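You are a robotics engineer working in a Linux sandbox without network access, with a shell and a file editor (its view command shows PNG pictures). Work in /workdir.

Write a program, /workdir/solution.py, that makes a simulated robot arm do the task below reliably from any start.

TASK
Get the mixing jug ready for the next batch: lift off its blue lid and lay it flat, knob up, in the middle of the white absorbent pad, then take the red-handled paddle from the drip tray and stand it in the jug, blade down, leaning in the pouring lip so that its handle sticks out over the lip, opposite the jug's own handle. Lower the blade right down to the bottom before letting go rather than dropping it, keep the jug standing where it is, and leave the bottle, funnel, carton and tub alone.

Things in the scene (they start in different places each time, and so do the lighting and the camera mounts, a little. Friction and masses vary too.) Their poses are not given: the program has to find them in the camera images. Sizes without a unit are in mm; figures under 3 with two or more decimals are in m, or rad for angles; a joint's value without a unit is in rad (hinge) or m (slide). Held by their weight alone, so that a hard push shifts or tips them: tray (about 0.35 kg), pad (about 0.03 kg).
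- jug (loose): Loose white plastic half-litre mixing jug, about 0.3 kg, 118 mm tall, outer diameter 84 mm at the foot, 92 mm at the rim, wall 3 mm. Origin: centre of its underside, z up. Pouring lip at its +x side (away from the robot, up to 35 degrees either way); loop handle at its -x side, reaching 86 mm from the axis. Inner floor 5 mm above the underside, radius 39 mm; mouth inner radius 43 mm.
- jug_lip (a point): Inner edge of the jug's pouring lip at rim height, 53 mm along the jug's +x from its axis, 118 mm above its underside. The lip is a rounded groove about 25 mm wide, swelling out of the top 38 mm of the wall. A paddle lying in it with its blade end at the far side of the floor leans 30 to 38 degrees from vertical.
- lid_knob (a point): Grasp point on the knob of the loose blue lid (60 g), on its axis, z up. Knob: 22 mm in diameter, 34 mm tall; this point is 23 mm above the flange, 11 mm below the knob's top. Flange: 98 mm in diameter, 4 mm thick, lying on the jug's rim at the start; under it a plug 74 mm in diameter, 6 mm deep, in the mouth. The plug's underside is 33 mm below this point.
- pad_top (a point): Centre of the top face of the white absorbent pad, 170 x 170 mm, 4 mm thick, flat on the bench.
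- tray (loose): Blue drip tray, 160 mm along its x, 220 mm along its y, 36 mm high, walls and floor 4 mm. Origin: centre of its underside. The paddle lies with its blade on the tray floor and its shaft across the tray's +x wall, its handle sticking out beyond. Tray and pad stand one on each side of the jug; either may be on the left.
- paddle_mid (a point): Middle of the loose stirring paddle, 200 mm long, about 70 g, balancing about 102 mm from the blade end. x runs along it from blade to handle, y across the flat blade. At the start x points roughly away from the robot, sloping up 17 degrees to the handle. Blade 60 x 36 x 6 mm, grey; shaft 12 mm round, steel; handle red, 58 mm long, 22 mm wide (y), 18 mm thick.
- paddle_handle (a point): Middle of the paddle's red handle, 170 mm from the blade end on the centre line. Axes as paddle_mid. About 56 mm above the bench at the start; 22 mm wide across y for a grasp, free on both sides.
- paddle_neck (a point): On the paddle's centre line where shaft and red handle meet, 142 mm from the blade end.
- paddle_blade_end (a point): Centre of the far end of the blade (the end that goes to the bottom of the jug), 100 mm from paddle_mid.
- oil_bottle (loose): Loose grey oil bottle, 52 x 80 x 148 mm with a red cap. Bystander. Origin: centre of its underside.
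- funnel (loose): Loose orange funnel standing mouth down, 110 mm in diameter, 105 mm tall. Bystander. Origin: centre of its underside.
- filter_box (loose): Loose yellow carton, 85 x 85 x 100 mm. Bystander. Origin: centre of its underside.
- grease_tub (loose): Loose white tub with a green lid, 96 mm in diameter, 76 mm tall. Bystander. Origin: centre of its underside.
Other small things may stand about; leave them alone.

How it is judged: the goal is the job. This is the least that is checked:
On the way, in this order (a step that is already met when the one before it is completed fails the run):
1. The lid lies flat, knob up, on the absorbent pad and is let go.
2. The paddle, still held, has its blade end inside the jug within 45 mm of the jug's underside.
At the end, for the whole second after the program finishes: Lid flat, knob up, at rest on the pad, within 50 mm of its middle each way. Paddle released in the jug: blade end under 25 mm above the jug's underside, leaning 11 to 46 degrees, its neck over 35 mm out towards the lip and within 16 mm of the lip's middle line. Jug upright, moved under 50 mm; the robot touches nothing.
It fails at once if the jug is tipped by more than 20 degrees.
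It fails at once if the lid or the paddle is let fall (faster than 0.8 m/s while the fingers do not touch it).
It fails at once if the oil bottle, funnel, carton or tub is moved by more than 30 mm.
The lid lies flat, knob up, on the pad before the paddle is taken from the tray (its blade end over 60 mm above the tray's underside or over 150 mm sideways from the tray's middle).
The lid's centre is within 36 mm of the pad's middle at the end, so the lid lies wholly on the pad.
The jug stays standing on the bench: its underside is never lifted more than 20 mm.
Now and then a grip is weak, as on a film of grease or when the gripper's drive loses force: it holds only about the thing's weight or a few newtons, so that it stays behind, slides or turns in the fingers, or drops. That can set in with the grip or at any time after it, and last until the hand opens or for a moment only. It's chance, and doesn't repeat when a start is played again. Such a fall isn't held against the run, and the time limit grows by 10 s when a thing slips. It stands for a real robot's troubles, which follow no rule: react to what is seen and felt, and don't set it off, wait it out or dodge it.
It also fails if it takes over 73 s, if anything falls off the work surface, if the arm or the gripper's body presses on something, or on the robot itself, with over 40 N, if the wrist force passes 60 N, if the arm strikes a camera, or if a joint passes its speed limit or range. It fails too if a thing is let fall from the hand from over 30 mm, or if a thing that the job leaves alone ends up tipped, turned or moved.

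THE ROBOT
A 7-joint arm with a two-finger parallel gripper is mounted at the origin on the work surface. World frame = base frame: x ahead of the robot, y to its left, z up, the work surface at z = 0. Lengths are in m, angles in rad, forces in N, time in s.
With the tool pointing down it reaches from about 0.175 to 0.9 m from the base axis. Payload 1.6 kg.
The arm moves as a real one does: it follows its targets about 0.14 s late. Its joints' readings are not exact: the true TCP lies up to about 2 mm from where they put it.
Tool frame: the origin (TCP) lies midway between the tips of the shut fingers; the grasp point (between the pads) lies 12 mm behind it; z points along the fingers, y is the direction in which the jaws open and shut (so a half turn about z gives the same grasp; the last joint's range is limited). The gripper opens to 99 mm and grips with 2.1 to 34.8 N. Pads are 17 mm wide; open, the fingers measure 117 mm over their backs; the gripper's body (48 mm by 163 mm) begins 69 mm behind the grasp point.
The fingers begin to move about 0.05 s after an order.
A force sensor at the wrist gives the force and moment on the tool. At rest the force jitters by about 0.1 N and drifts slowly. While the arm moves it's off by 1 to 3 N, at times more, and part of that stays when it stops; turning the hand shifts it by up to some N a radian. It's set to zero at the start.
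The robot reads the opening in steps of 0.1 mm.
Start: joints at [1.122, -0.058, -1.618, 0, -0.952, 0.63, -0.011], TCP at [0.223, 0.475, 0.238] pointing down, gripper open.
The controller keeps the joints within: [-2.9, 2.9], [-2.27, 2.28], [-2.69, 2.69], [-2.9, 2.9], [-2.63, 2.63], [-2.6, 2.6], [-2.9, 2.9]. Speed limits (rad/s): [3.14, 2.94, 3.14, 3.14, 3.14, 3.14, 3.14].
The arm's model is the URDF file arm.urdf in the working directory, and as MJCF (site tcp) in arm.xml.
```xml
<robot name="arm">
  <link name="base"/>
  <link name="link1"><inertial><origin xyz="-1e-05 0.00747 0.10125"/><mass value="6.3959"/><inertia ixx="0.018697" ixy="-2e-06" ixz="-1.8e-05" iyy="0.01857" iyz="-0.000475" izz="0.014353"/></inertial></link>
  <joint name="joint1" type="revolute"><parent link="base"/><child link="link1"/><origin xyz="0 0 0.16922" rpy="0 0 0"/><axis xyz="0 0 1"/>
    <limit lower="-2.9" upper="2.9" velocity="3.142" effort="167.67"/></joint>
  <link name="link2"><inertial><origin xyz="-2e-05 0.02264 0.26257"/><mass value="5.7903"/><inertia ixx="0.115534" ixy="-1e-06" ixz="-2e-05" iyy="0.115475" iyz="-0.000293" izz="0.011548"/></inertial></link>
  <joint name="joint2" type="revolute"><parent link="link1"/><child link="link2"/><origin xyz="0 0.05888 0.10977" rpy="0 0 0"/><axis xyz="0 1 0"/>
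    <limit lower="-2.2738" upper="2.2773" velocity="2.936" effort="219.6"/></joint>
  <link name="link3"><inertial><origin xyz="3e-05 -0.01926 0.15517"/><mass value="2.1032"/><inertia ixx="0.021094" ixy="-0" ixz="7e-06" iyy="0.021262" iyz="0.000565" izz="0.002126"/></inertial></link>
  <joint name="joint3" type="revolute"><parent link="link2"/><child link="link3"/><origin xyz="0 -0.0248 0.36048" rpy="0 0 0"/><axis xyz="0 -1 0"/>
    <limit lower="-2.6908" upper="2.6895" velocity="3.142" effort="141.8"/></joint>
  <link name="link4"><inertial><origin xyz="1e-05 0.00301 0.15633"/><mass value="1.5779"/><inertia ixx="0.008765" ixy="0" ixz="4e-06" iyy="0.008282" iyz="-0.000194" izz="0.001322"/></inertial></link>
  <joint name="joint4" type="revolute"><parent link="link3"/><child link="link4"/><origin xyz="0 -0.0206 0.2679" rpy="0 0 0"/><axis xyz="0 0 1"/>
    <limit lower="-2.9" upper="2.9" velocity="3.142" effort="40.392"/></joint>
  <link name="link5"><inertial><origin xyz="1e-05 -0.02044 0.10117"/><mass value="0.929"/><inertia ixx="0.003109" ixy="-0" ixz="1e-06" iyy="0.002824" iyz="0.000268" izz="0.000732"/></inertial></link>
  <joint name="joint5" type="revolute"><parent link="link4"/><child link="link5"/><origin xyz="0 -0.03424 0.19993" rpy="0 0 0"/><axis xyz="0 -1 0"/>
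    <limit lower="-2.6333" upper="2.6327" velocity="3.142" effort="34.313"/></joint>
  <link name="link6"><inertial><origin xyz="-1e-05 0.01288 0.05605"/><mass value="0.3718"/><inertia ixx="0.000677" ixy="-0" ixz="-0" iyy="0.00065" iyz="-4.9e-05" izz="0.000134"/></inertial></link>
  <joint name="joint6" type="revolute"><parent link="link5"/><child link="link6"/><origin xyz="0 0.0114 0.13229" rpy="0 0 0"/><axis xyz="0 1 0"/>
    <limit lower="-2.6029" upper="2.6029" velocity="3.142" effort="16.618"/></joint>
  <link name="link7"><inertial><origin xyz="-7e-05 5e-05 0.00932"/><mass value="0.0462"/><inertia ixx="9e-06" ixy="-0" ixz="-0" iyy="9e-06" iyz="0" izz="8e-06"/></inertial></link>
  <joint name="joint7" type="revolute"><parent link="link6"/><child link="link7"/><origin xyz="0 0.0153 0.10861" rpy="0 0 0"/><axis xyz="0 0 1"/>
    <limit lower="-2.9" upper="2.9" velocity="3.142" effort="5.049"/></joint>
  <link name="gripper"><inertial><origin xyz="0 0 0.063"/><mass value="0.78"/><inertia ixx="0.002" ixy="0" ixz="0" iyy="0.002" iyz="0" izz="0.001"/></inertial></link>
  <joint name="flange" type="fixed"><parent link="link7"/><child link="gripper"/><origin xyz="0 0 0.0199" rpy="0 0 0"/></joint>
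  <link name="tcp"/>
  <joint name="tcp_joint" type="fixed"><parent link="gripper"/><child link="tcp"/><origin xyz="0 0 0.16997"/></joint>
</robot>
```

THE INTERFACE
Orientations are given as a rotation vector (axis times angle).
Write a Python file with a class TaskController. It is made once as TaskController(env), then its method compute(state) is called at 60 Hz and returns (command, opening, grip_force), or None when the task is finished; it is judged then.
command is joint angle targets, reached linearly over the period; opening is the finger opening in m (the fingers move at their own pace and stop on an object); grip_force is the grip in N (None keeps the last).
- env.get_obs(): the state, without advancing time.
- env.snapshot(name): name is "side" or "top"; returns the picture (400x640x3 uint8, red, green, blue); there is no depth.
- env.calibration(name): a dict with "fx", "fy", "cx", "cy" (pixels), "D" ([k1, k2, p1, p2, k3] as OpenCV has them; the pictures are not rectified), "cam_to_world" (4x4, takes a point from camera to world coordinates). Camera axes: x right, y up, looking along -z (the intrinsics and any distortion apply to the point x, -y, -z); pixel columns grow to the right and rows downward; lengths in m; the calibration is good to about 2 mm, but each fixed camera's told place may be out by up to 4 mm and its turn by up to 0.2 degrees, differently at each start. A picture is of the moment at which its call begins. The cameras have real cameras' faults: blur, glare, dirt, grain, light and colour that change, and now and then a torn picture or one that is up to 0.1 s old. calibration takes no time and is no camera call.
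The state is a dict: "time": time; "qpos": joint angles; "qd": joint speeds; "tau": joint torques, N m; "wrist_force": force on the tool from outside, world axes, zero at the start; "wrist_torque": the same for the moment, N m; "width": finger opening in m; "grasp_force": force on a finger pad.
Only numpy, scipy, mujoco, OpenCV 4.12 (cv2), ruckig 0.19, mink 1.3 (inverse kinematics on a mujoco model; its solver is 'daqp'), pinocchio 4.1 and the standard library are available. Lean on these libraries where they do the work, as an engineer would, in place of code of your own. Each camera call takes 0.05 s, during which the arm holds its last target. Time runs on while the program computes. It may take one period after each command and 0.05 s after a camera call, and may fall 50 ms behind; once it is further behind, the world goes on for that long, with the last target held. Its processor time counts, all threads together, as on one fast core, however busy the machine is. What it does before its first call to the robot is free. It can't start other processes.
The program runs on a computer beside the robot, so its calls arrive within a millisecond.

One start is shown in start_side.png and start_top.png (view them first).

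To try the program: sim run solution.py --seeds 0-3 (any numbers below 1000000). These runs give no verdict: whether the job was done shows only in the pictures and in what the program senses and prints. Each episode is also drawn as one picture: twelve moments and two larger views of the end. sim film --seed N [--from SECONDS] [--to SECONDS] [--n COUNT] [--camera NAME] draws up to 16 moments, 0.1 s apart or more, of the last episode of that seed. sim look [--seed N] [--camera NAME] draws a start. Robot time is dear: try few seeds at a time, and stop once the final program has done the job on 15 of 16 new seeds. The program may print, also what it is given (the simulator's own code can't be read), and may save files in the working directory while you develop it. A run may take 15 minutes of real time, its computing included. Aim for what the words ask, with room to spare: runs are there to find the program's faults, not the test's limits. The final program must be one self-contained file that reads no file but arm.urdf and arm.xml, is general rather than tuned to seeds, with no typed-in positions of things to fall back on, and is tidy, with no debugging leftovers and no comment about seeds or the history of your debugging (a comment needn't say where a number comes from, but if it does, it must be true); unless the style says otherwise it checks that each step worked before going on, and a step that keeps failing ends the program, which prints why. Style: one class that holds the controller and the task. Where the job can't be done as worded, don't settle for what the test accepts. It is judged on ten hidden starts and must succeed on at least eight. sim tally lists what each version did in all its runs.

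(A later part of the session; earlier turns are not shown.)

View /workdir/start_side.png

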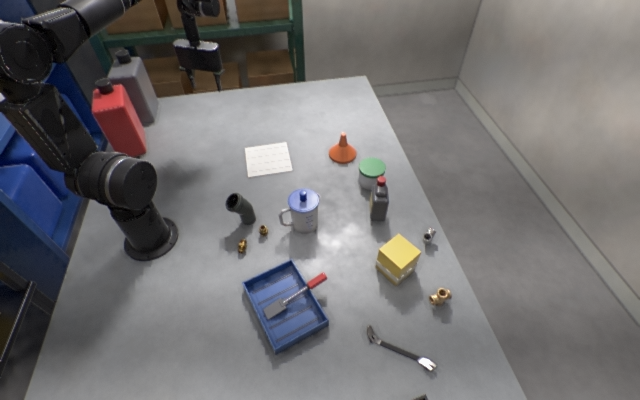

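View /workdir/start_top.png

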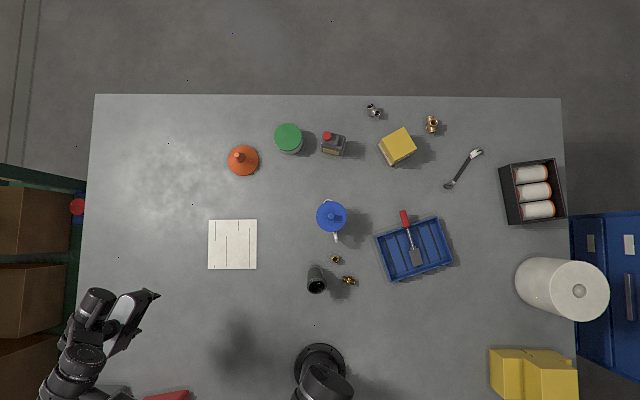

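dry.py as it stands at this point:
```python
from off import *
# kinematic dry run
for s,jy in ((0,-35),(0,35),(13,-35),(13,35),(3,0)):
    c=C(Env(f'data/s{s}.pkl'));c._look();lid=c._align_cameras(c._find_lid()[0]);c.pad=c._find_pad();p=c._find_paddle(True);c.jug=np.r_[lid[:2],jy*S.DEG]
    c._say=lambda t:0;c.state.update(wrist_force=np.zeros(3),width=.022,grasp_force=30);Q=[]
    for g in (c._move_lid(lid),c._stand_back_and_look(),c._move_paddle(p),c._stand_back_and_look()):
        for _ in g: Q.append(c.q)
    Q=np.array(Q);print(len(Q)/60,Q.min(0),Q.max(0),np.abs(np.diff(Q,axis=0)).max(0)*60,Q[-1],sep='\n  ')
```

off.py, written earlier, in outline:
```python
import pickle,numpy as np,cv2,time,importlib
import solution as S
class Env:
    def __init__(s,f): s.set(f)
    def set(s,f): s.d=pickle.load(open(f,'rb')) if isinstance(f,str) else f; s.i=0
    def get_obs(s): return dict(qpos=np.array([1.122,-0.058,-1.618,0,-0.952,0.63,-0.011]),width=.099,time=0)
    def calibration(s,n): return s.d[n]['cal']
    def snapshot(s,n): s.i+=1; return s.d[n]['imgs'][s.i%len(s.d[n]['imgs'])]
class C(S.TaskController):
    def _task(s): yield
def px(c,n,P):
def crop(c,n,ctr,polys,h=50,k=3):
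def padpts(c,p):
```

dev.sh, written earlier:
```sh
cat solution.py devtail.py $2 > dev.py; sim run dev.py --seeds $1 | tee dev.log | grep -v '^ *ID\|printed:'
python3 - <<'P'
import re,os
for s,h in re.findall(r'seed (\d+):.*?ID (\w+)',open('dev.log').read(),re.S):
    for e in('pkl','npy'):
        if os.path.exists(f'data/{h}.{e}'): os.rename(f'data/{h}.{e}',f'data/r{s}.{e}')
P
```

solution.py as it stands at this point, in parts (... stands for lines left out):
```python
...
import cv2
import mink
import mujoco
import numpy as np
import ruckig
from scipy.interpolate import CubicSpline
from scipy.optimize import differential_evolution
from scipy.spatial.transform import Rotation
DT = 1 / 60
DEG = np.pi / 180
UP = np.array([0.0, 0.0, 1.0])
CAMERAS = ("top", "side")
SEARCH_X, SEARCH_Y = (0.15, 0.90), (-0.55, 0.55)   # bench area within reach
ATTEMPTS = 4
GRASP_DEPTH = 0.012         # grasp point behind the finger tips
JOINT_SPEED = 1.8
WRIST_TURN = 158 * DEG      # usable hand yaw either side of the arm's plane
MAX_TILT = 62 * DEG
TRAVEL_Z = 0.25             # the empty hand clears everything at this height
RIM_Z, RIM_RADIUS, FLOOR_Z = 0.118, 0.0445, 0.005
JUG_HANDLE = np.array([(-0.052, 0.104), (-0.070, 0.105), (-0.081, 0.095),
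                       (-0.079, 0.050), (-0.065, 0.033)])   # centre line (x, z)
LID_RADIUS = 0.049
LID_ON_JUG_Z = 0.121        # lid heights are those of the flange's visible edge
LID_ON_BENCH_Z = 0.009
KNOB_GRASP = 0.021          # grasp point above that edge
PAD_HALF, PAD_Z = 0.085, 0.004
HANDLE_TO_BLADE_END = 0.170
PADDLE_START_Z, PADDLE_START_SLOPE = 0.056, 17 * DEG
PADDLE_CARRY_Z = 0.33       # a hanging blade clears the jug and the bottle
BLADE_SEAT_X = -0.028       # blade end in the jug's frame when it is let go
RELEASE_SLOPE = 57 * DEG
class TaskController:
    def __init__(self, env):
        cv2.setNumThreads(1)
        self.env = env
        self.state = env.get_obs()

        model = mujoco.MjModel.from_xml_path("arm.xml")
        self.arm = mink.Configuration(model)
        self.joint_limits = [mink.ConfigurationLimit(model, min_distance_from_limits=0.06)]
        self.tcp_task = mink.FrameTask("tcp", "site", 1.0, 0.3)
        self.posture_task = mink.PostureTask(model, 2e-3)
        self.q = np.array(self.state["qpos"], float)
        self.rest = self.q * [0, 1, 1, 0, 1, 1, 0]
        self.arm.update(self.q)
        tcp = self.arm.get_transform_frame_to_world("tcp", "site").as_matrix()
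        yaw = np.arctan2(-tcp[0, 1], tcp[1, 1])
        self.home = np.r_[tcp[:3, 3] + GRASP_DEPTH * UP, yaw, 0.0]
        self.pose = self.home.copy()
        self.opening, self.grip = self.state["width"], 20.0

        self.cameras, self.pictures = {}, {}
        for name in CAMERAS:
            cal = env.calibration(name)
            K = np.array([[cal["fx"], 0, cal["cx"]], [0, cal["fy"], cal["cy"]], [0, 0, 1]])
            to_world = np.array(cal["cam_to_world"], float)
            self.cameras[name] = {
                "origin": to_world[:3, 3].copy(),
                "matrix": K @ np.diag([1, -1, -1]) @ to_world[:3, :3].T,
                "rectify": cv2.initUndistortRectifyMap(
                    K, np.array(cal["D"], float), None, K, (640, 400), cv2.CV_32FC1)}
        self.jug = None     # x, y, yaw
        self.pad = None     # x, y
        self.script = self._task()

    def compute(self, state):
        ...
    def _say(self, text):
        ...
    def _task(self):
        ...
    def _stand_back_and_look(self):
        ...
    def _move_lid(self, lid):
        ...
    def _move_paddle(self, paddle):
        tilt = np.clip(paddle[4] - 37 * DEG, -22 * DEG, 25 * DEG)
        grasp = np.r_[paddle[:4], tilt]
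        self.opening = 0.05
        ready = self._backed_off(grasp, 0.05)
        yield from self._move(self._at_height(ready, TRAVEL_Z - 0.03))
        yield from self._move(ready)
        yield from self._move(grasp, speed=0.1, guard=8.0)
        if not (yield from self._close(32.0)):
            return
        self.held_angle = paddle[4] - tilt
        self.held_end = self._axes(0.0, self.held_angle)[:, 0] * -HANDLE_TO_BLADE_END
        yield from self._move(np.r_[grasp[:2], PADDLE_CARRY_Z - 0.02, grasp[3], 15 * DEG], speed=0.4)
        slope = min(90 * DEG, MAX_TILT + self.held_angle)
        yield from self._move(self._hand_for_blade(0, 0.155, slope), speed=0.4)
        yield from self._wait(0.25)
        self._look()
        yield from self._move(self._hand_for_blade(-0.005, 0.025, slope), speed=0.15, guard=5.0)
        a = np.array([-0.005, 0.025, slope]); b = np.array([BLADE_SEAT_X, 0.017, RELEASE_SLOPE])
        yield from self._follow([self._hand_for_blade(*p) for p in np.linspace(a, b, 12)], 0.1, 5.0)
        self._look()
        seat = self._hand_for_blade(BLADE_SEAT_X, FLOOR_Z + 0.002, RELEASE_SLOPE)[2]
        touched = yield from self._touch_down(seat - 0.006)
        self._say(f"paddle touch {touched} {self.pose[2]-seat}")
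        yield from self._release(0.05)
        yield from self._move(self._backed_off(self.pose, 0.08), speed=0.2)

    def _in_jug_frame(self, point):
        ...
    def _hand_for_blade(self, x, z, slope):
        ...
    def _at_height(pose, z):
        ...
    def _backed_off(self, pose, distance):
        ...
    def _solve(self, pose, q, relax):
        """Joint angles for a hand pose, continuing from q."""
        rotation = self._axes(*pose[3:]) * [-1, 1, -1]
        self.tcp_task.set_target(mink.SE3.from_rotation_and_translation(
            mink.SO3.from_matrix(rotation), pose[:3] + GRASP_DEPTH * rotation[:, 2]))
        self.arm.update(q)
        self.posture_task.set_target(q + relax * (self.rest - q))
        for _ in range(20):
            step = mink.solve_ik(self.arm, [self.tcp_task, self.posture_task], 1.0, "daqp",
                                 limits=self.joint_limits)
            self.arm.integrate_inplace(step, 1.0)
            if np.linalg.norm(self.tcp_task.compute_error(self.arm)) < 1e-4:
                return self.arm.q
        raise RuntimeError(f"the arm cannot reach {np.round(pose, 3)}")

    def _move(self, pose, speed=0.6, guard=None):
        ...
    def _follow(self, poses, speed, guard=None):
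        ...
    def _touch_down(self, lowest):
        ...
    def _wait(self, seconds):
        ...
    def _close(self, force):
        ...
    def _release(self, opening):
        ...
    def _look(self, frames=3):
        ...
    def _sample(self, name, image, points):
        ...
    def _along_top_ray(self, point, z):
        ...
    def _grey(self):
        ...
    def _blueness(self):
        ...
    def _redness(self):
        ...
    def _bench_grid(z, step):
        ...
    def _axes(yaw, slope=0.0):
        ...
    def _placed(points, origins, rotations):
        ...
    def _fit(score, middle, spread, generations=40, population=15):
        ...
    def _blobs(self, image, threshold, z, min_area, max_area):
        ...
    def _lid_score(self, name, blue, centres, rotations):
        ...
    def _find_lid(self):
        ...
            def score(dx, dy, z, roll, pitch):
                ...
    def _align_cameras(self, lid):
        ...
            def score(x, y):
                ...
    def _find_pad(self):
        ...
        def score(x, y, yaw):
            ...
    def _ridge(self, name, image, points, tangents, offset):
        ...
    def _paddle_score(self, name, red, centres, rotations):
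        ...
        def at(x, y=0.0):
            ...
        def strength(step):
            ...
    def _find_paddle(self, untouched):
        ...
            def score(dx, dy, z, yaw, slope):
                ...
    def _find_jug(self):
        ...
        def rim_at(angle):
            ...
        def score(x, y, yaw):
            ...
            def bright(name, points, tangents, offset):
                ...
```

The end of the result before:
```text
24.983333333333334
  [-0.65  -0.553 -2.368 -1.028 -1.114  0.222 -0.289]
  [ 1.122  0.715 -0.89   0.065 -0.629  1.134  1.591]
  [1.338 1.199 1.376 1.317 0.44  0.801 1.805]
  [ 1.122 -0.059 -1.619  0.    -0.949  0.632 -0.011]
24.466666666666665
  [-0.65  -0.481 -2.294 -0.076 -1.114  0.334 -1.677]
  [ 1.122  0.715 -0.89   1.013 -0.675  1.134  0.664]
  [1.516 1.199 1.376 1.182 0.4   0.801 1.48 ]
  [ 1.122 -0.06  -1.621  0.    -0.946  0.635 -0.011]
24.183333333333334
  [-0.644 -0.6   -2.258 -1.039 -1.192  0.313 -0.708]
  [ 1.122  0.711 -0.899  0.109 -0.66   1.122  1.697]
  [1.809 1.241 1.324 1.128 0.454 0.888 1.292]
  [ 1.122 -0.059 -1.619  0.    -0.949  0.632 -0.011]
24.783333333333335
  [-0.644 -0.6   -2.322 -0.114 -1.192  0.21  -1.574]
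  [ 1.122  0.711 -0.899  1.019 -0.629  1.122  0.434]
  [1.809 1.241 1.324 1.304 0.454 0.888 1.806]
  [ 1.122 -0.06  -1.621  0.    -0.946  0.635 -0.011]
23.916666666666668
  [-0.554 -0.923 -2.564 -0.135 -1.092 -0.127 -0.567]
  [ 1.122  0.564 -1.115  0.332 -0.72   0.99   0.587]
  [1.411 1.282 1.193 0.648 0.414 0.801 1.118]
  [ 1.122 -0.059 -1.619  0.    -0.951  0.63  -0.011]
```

```bash
cd /workdir; sed -i 's/mink.PostureTask(model, 2e-3)/mink.PostureTask(model, 1e-3 * np.array([1, 3, 3, 1.5, 1, 1, 0.5]))/; s/paddle\[4\] - 37 \* DEG, -22 \* DEG/paddle[4] - 41 * DEG, -24 * DEG/' solution.py; python3 dry.py; bash dev.sh 0-1; ls pics
```

```text
seed 0: ran (12.68 s, 0.55 s of it while the program computed)
  peaks (forces smoothed over 0.04 s; joint_speed as a share of its limit): {'wrist_N': 9.64, 'joint_speed': 0.42}
    [ 3.8 s] closed 0.02145 24.996799528598785
    [ 8.0 s] lid touch True 0.0006130489340469558
    [10.6 s] lid [-0.0001  0.0002] 0.012982783690250521 0.005072162785670805
    [10.6 s] jug [ 0.5592 -0.0253 -0.5794] 0.3234434723854065
    [10.6 s] giving up: the arm cannot reach [ 0.567 -0.386  0.22  -0.397 -0.419]
seed 1: ran (28.13 s, 1.25 s of it while the program computed)
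  peaks (forces smoothed over 0.04 s; joint_speed as a share of its limit): {'wrist_N': 9.82, 'joint_speed': 0.55}
    [ 3.6 s] closed 0.02145 25.00041514635086
    [ 7.8 s] lid touch True 0.0005479806422415134
    [11.3 s] lid [-0.0001  0.0026] 0.012957158411990077 0.01984465021542411
    [11.3 s] jug [0.5467 0.0487 0.4958] 0.3553009331226349
    [15.6 s] closed 0.02189 31.687039732933044
    [22.7 s] paddle touch True 0.007911871033172813
    [25.6 s] paddle [0.0607 0.0012 0.1501] -0.867310072733137 54.674323041546266
seed 0 drawn, picture: /workdir/pics/film_26_0.png
seed 1 drawn, picture: /workdir/pics/film_26_1.png
2 run
film_26_0.png
film_26_1.png
look_1.png
look_2.png
m_side0.png
m_side12.png
m_top0.png
m_top12.png
z.png
z2.png
Traceback (most recent call last):
  File "/workdir/dry.py", line 7, in <module>
    for _ in g: Q.append(c.q)
             ^
  File "/workdir/solution.py", line 143, in _move_paddle
    yield from self._move(self._at_height(ready, TRAVEL_Z - 0.03))
  File "/workdir/solution.py", line 200, in _move
    return (yield from self._follow(np.linspace(self.pose, pose, 12), speed, guard))
            ^^^^^^^^^^^^^^^^^^^^^^^^^^^^^^^^^^^^^^^^^^^^^^^^^^^^^^^^^^^^^^^^^^^^^^^
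  File "/workdir/solution.py", line 207, in _follow
    joints.append(self._solve(pose, joints[-1], relax))
                  ~~~~~~~~~~~^^^^^^^^^^^^^^^^^^^^^^^^^
  File "/workdir/solution.py", line 196, in _solve
    raise RuntimeError(f"the arm cannot reach {np.round(pose, 3)}")
RuntimeError: the arm cannot reach [ 0.567 -0.386  0.22  -0.4   -0.419]
```

View /workdir/pics/film_26_1.png

```bash
cd /workdir; python3 - <<'E'
s=open('solution.py').read()
s=s.replace("""                return self.arm.q
""","""                return self.arm.q
            self.posture_task.set_target(self.arm.q)
""")
open('solution.py','w').write(s)
E
python3 dry.py; python3 -c "import matplotlib" ; cat > plot.py <<'E'
import numpy as np,cv2,sys
def plot(seed,t0,t1):
    L=np.load(f'data/r{seed}.npy');L=L[(L[:,0]>=t0)&(L[:,0]<=t1)];t1=L[-1,0];W=1800;rows=[]
    for name,cols,lo,hi in(('z,tilt/4',np.c_[L[:,3],L[:,5]/4],-.12,.36),('F',L[:,6:9],-6,6),('T',L[:,9:12],-.6,.6),('width,grip/1e3',L[:,12:14]*[1,1e-3],0,.06)):
        im=np.full((240,W,3),255,'u1');im[::20]=225;im[0]=0
        for t in range(int(t0),int(t1)+1): x=int((t-t0)/(t1-t0)*(W-1));im[:,x]=225;cv2.putText(im,str(t),(x,235),0,.4,0)
        for c,k in zip(cols.T,((0,0,255),(0,160,0),(255,0,0))): cv2.polylines(im,[np.c_[(L[:,0]-t0)/(t1-t0)*W,(hi-c)/(hi-lo)*240].astype('i4')],False,k)
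        cv2.putText(im,f'{name} {lo}..{hi}',(5,15),0,.5,0);rows.append(im)
    return np.vstack(rows)
cv2.imwrite('pics/p.png',np.vstack([plot(s,float(sys.argv[2]),float(sys.argv[3])) for s in sys.argv[1].split(',')]))
E
python3 plot.py 1 0 30; python3 - <<'E'
from off import *
A=[]
for d in pickle.load(open('data/r1.pkl','rb'))[1:]:
    c=C(Env(d));c._look();A+=[crop(c,n,np.r_[d['jug'][:2],.17],[],60,4) for n in S.CAMERAS]
sheet(A,4)
E
```

View /workdir/pics/p.png

View /workdir/pics/z.png

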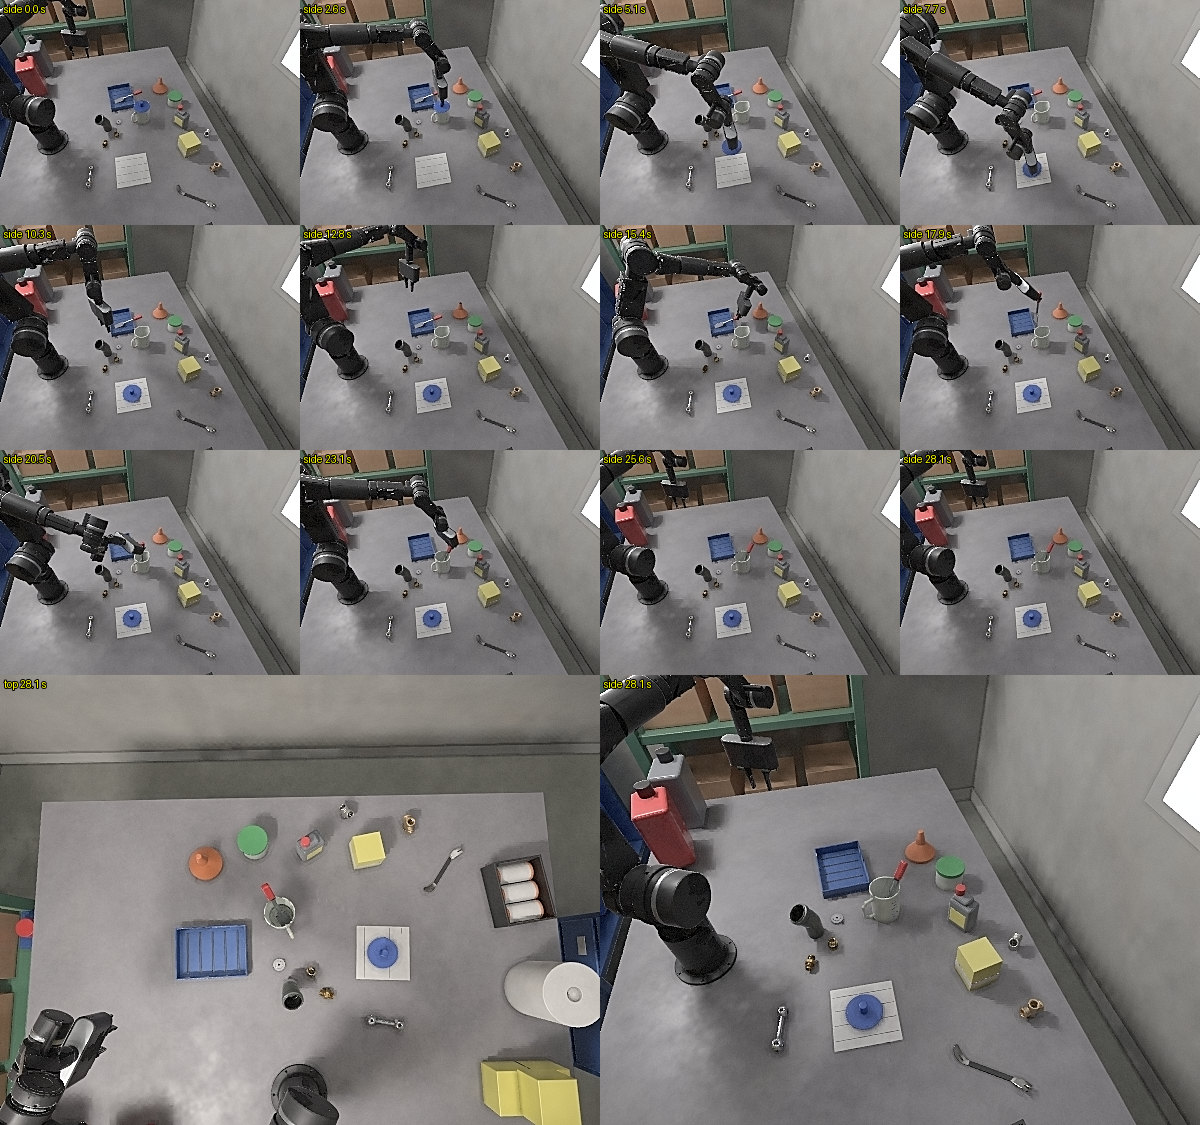

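```text
25.016666666666666
  [-0.648 -0.294 -2.11  -0.958 -1.496 -0.42  -0.283]
  [ 1.122  0.698 -1.125  0.065  0.06   1.875  1.619]
  [1.338 1.094 0.972 1.227 1.819 1.791 1.817]
  [ 1.122 -0.058 -1.618  0.    -0.953  0.629 -0.011]
24.516666666666666
  [-0.672 -0.259 -2.06  -0.089 -1.471 -0.279 -1.679]
  [ 1.122  0.698 -1.125  0.934  0.06   1.875  0.664]
  [1.461 1.094 0.972 1.087 1.819 1.791 1.469]
  [ 1.122 -0.059 -1.62   0.    -0.949  0.632 -0.011]
24.233333333333334
  [-0.644 -0.347 -2.043 -0.95  -1.794 -0.236 -0.708]
  [ 1.122  0.691 -1.112  0.126 -0.048  1.777  1.676]
  [1.59  1.137 0.975 1.025 1.517 1.803 1.299]
  [ 1.122 -0.058 -1.618  0.    -0.953  0.629 -0.011]
24.766666666666666
  [-0.644 -0.347 -2.073 -0.111 -1.794 -0.38  -1.584]
  [ 1.122  0.691 -1.112  0.943 -0.048  1.777  0.434]
  [1.59  1.137 0.975 1.228 1.517 1.803 1.82 ]
  [ 1.122 -0.059 -1.62   0.    -0.948  0.633 -0.011]
25.133333333333333
  [-0.553 -0.471 -2.218 -0.157 -1.751 -1.07  -0.692]
  [ 1.122  0.536 -1.327  0.521 -0.154  1.625  0.587]
  [1.401 1.028 0.635 0.827 1.74  1.801 1.118]
  [ 1.122 -0.058 -1.618  0.    -0.953  0.629 -0.011]
Traceback (most recent call last):
  File "<string>", line 1, in <module>
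    import matplotlib
ModuleNotFoundError: No module named 'matplotlib'
```

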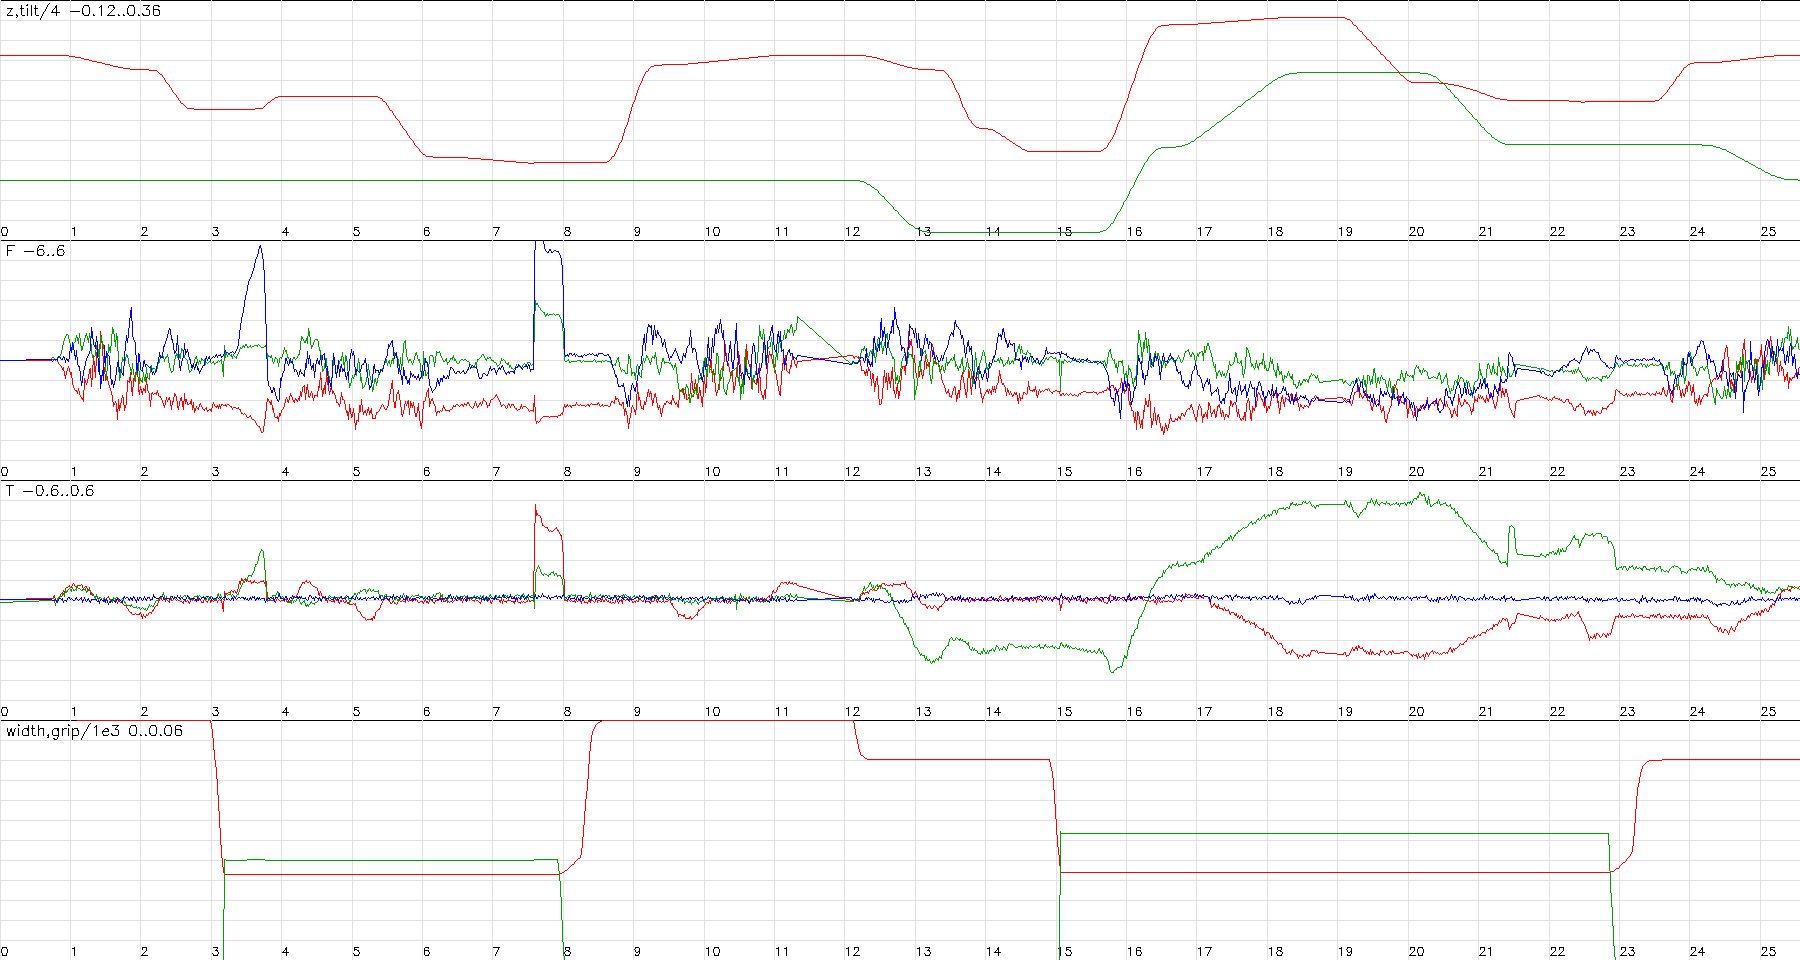

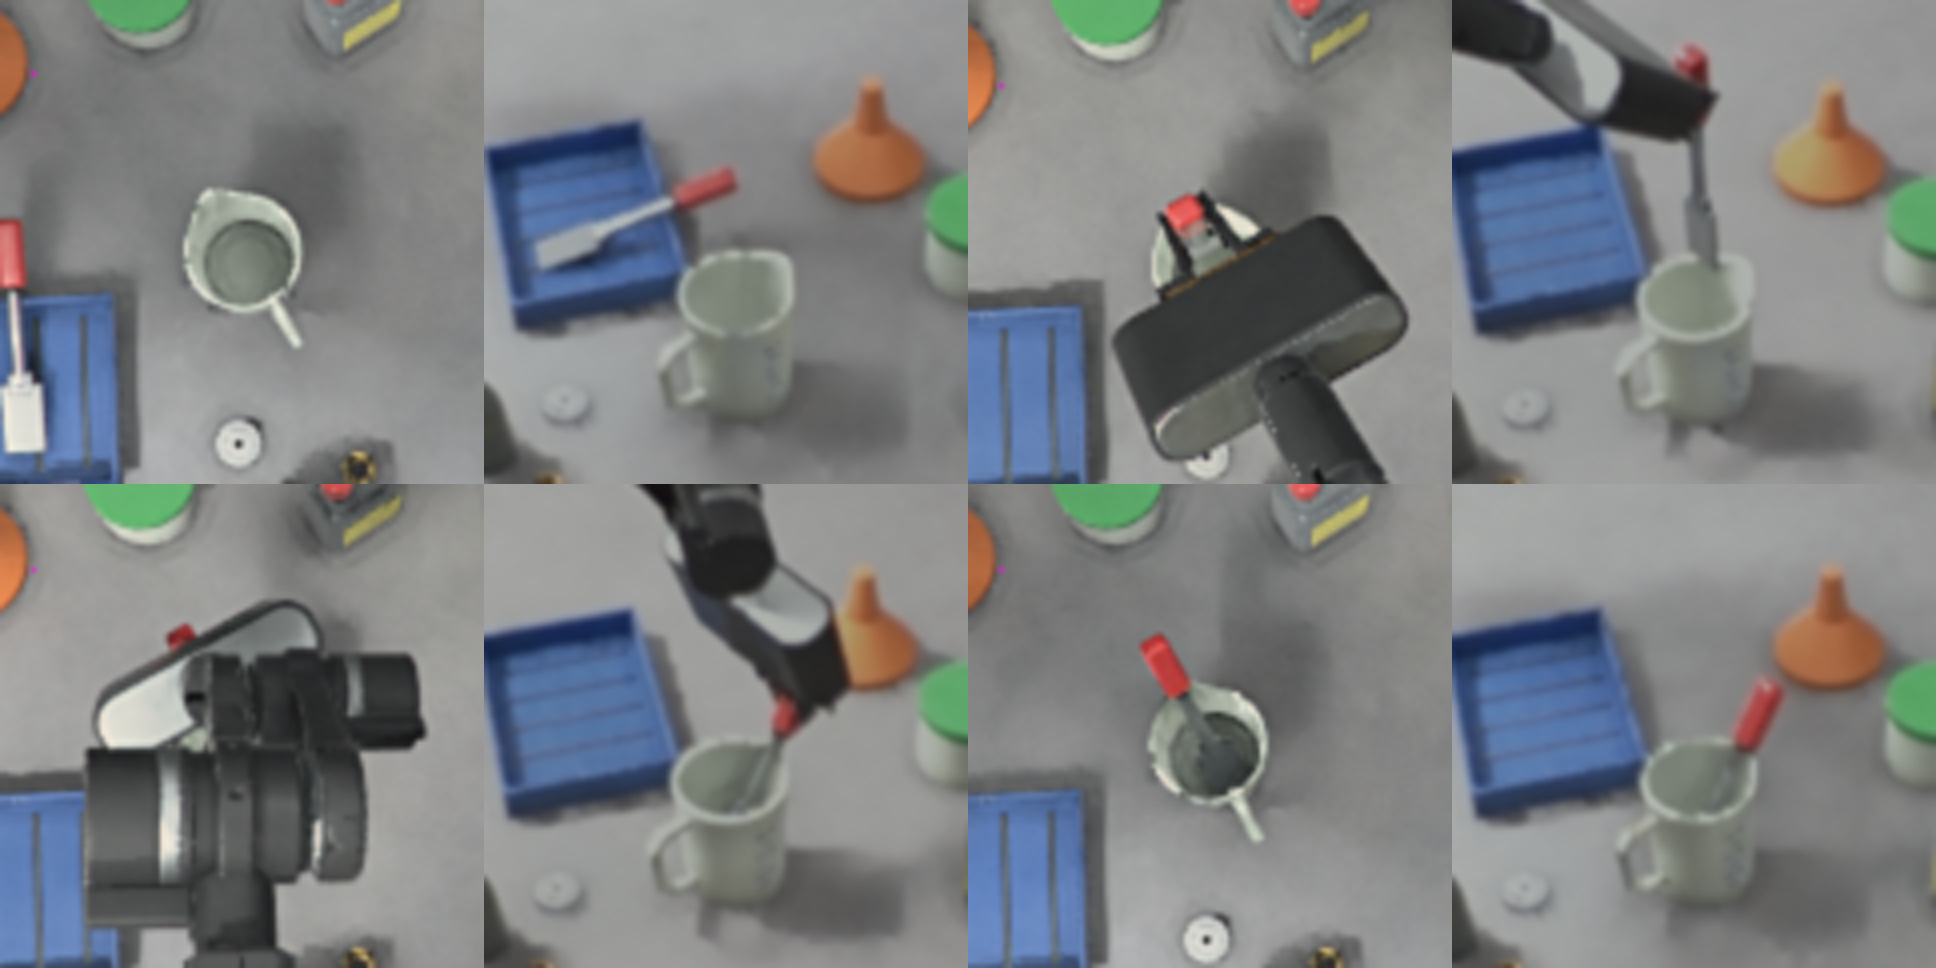

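```bash
cd /workdir; cat >> off.py <<'E'
def looks(s):
    out=[]
    for d in pickle.load(open(f'data/r{s}.pkl','rb')):
        c=C(Env(d));c._look(len(d['side']['imgs']))if len(d['top']['imgs']) else c._look(len(d['side']['imgs']),['side'])
        for n in S.CAMERAS: c.cameras[n]['origin']=d[n]['origin']
        c.jug=d['jug'];c.pose=d['pose'];c.held_angle,c.held_end=d['held'];c.t=d['t'];out.append(c)
    return out
def plan(c,n,ctr,z,half=.1,res=.0004):
    a=np.arange(half,-half,-res);X,Y=np.meshgrid(ctr[0]+a,ctr[1]+a,indexing='ij')
    return cv2.remap((c.pictures[n]*140).clip(0,255).astype('u1'),px(c,n,np.stack([X,Y,X*0+z],-1)).astype('f4'),None,cv2.INTER_CUBIC)
E
python3 - <<'E'
from off import *
A=[]
for s in (0,1):
    L=looks(s);c=L[1];L[0].cameras=c.cameras
    for cc,z in((L[0],.121),(c,.118)):
      for n in S.CAMERAS:
        im=plan(cc,n,c.jug,z)
        for a in np.arange(0,6.28,.1745): cv2.circle(im,(int(250+111*np.cos(a)),int(250+111*np.sin(a))),1,(255,0,0),-1)
        A.append(im)
sheet(A,4)
L=np.load('data/r1.npy')
def fk(q): c.arm.update(q);return c.arm.get_transform_frame_to_world('tcp','site').translation()*1e3
for r in L[::5]:
    if 2.5<r[0]<3.8 or 7.2<r[0]<8 or 21<r[0]<23.2: print(round(r[0],2),fk(r[21:28]),fk(r[14:21])-fk(r[21:28]),r[6:12])
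E
```

View /workdir/pics/z.png

```text
2.55 [539.325  46.484 147.409] [ 0.811  0.647 29.297] [-2.105  0.19  -0.28  -0.003  0.009  0.012]
2.63 [539.325  46.484 134.618] [-0.429  0.547 24.604] [-2.167  0.069  0.263 -0.008  0.021 -0.002]
2.72 [539.325  46.484 130.239] [-1.22   0.478 13.296] [-1.991 -0.545 -0.384  0.006  0.006  0.01 ]
2.8 [539.325  46.484 130.007] [-1.877  0.438  3.2  ] [-2.405 -0.051 -0.481 -0.001  0.021  0.011]
2.88 [539.325  46.484 130.007] [-1.399  0.461 -0.105] [-2.471 -0.037 -0.295 -0.011  0.014  0.015]
2.97 [539.325  46.484 130.007] [-0.316  0.497  0.129] [-2.473 -0.097  0.176  0.013  0.004  0.014]
3.05 [539.325  46.484 130.007] [0.067 0.345 0.567] [-2.269 -0.212  0.106 -0.001  0.005  0.009]
3.13 [539.325  46.484 130.007] [0.218 0.236 0.734] [-2.442 -0.033  0.287 -0.003  0.026  0.01 ]
3.22 [539.325  46.484 130.007] [0.257 0.156 0.732] [-2.348  0.307  0.371  0.035  0.034  0.001]
3.3 [539.325  46.484 130.007] [0.251 0.108 0.73 ] [-2.454  0.069  0.405  0.043  0.027  0.01 ]
3.38 [539.325  46.484 130.007] [0.264 0.063 0.707] [-2.385  0.332  0.79   0.06   0.029  0.011]
3.47 [539.325  46.484 130.007] [0.293 0.066 0.675] [-2.671  0.643  2.817  0.102  0.09   0.004]
3.55 [539.325  46.484 130.007] [0.305 0.077 0.658] [-2.775  0.724  4.096  0.096  0.123  0.011]
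3.63 [539.325  46.484 130.016] [0.295 0.068 0.606] [-3.077  0.705  4.996  0.087  0.176 -0.004]
3.72 [539.365  46.487 131.993] [ 0.276  0.071 -1.341] [-3.6    0.634  5.523  0.095  0.253  0.005]
7.22 [ 418.497 -273.153   25.229] [ 0.047 -0.017  1.716] [-2.19  -0.113 -0.552 -0.002  0.003  0.012]
7.3 [ 418.497 -273.153   24.234] [0.024 0.015 1.695] [-2.368 -0.434 -0.689 -0.015  0.011  0.018]
7.38 [ 418.497 -273.153   23.24 ] [0.03  0.006 1.693] [-2.41  -0.385 -0.318 -0.018  0.015  0.003]
7.47 [ 418.497 -273.153   22.245] [ 0.016 -0.002  1.692] [-2.354 -0.319 -0.283 -0.007  0.004  0.017]
7.55 [ 418.497 -273.153   21.251] [0.018 0.012 1.684] [-2.525 -0.266 -0.458 -0.005  0.02   0.013]
7.63 [ 418.497 -273.153   22.548] [ 0.061  0.056 -0.02 ] [-3.09   2.84  11.397  0.431  0.156  0.005]
7.72 [ 418.497 -273.153   22.548] [0.072 0.053 0.01 ] [-2.839  2.399  6.199  0.374  0.124  0.018]
7.8 [ 418.497 -273.153   22.548] [0.057 0.043 0.025] [-2.864  2.272  5.533  0.341  0.125  0.015]
7.88 [ 418.497 -273.153   22.548] [0.061 0.046 0.012] [-2.843  2.249  5.462  0.355  0.133  0.019]
7.97 [ 418.497 -273.153   22.548] [0.052 0.038 0.007] [-2.665  1.99   4.988  0.325  0.112  0.009]
21.02 [592.607  73.559 163.902] [-8.585 -3.943  8.695] [-1.774 -0.727 -0.987 -0.177  0.306  0.012]
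21.1 [597.288  76.091 159.168] [-8.157 -3.764  9.271] [-1.755 -0.67  -1.287 -0.156  0.286  0.008]
21.18 [601.185  78.199 154.769] [-7.084 -3.281  9.168] [-1.944 -0.479 -1.925 -0.147  0.245  0.017]
21.27 [603.95   79.696 151.355] [-5.197 -2.344  7.92 ] [-1.559  0.1   -1.437 -0.12   0.209  0.008]
21.35 [605.65   80.616 149.131] [-3.299 -1.234  5.66 ] [-1.809 -0.517 -1.118 -0.097  0.185  0.021]
21.43 [606.36   80.999 148.172] [-1.801 -0.245  2.956] [-2.303 -0.848  0.358 -0.149  0.369  0.009]
21.52 [606.454  81.05  148.044] [-0.927  0.423  0.768] [-2.236 -0.232 -0.829 -0.1    0.27  -0.003]
21.9 [606.454  81.05  148.044] [-0.05  -0.278  0.575] [-1.876 -0.439 -0.594 -0.085  0.225  0.003]
21.98 [606.454  81.05  148.044] [-0.006 -0.219  0.656] [-2.013 -0.534 -0.753 -0.099  0.221  0.011]
22.07 [606.454  81.05  148.044] [ 0.026 -0.163  0.621] [-1.801 -0.577 -0.629 -0.099  0.228  0.013]
22.15 [606.454  81.049 147.97 ] [ 0.061 -0.094  0.593] [-2.036 -0.536 -0.427 -0.102  0.254  0.014]
22.23 [606.453  81.049 147.029] [ 0.005 -0.019  1.301] [-1.984 -0.56  -0.355 -0.072  0.256  0.003]
22.32 [606.453  81.049 146.035] [-0.05  -0.015  1.936] [-2.266 -0.692 -0.05  -0.071  0.3    0.01 ]
22.4 [606.453  81.049 145.041] [0.24 0.01 2.35] [-2.348 -0.371 -0.11  -0.06   0.302  0.012]
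22.48 [606.453  81.049 144.047] [ 0.338 -0.057  2.29 ] [-2.373 -0.896  0.35  -0.111  0.31   0.001]
22.57 [606.453  81.049 145.954] [-0.032 -0.086 -0.805] [-2.623 -0.939  0.363 -0.204  0.323 -0.   ]
22.65 [606.453  81.049 145.954] [-0.054 -0.088 -0.846] [-2.761 -0.93   0.414 -0.192  0.327  0.002]
22.73 [606.453  81.049 145.954] [-0.111 -0.11  -0.795] [-2.603 -1.054 -0.02  -0.181  0.327  0.009]
22.82 [606.453  81.049 145.954] [-0.159 -0.094 -0.697] [-2.339 -0.914 -0.268 -0.169  0.311 -0.003]
22.9 [606.453  81.049 145.954] [-0.131 -0.089 -0.537] [-2.059 -0.521 -0.38  -0.12   0.265  0.004]
22.98 [606.453  81.049 145.954] [ 0.061 -0.085 -0.338] [-1.567 -0.363  0.064 -0.069  0.161 -0.009]
23.07 [606.453  81.049 145.954] [ 0.126 -0.085 -0.195] [-1.719 -0.108 -0.044 -0.083  0.167 -0.   ]
23.15 [606.453  81.049 145.954] [ 0.209 -0.09  -0.056] [-1.845 -0.298  0.038 -0.085  0.163  0.004]
```

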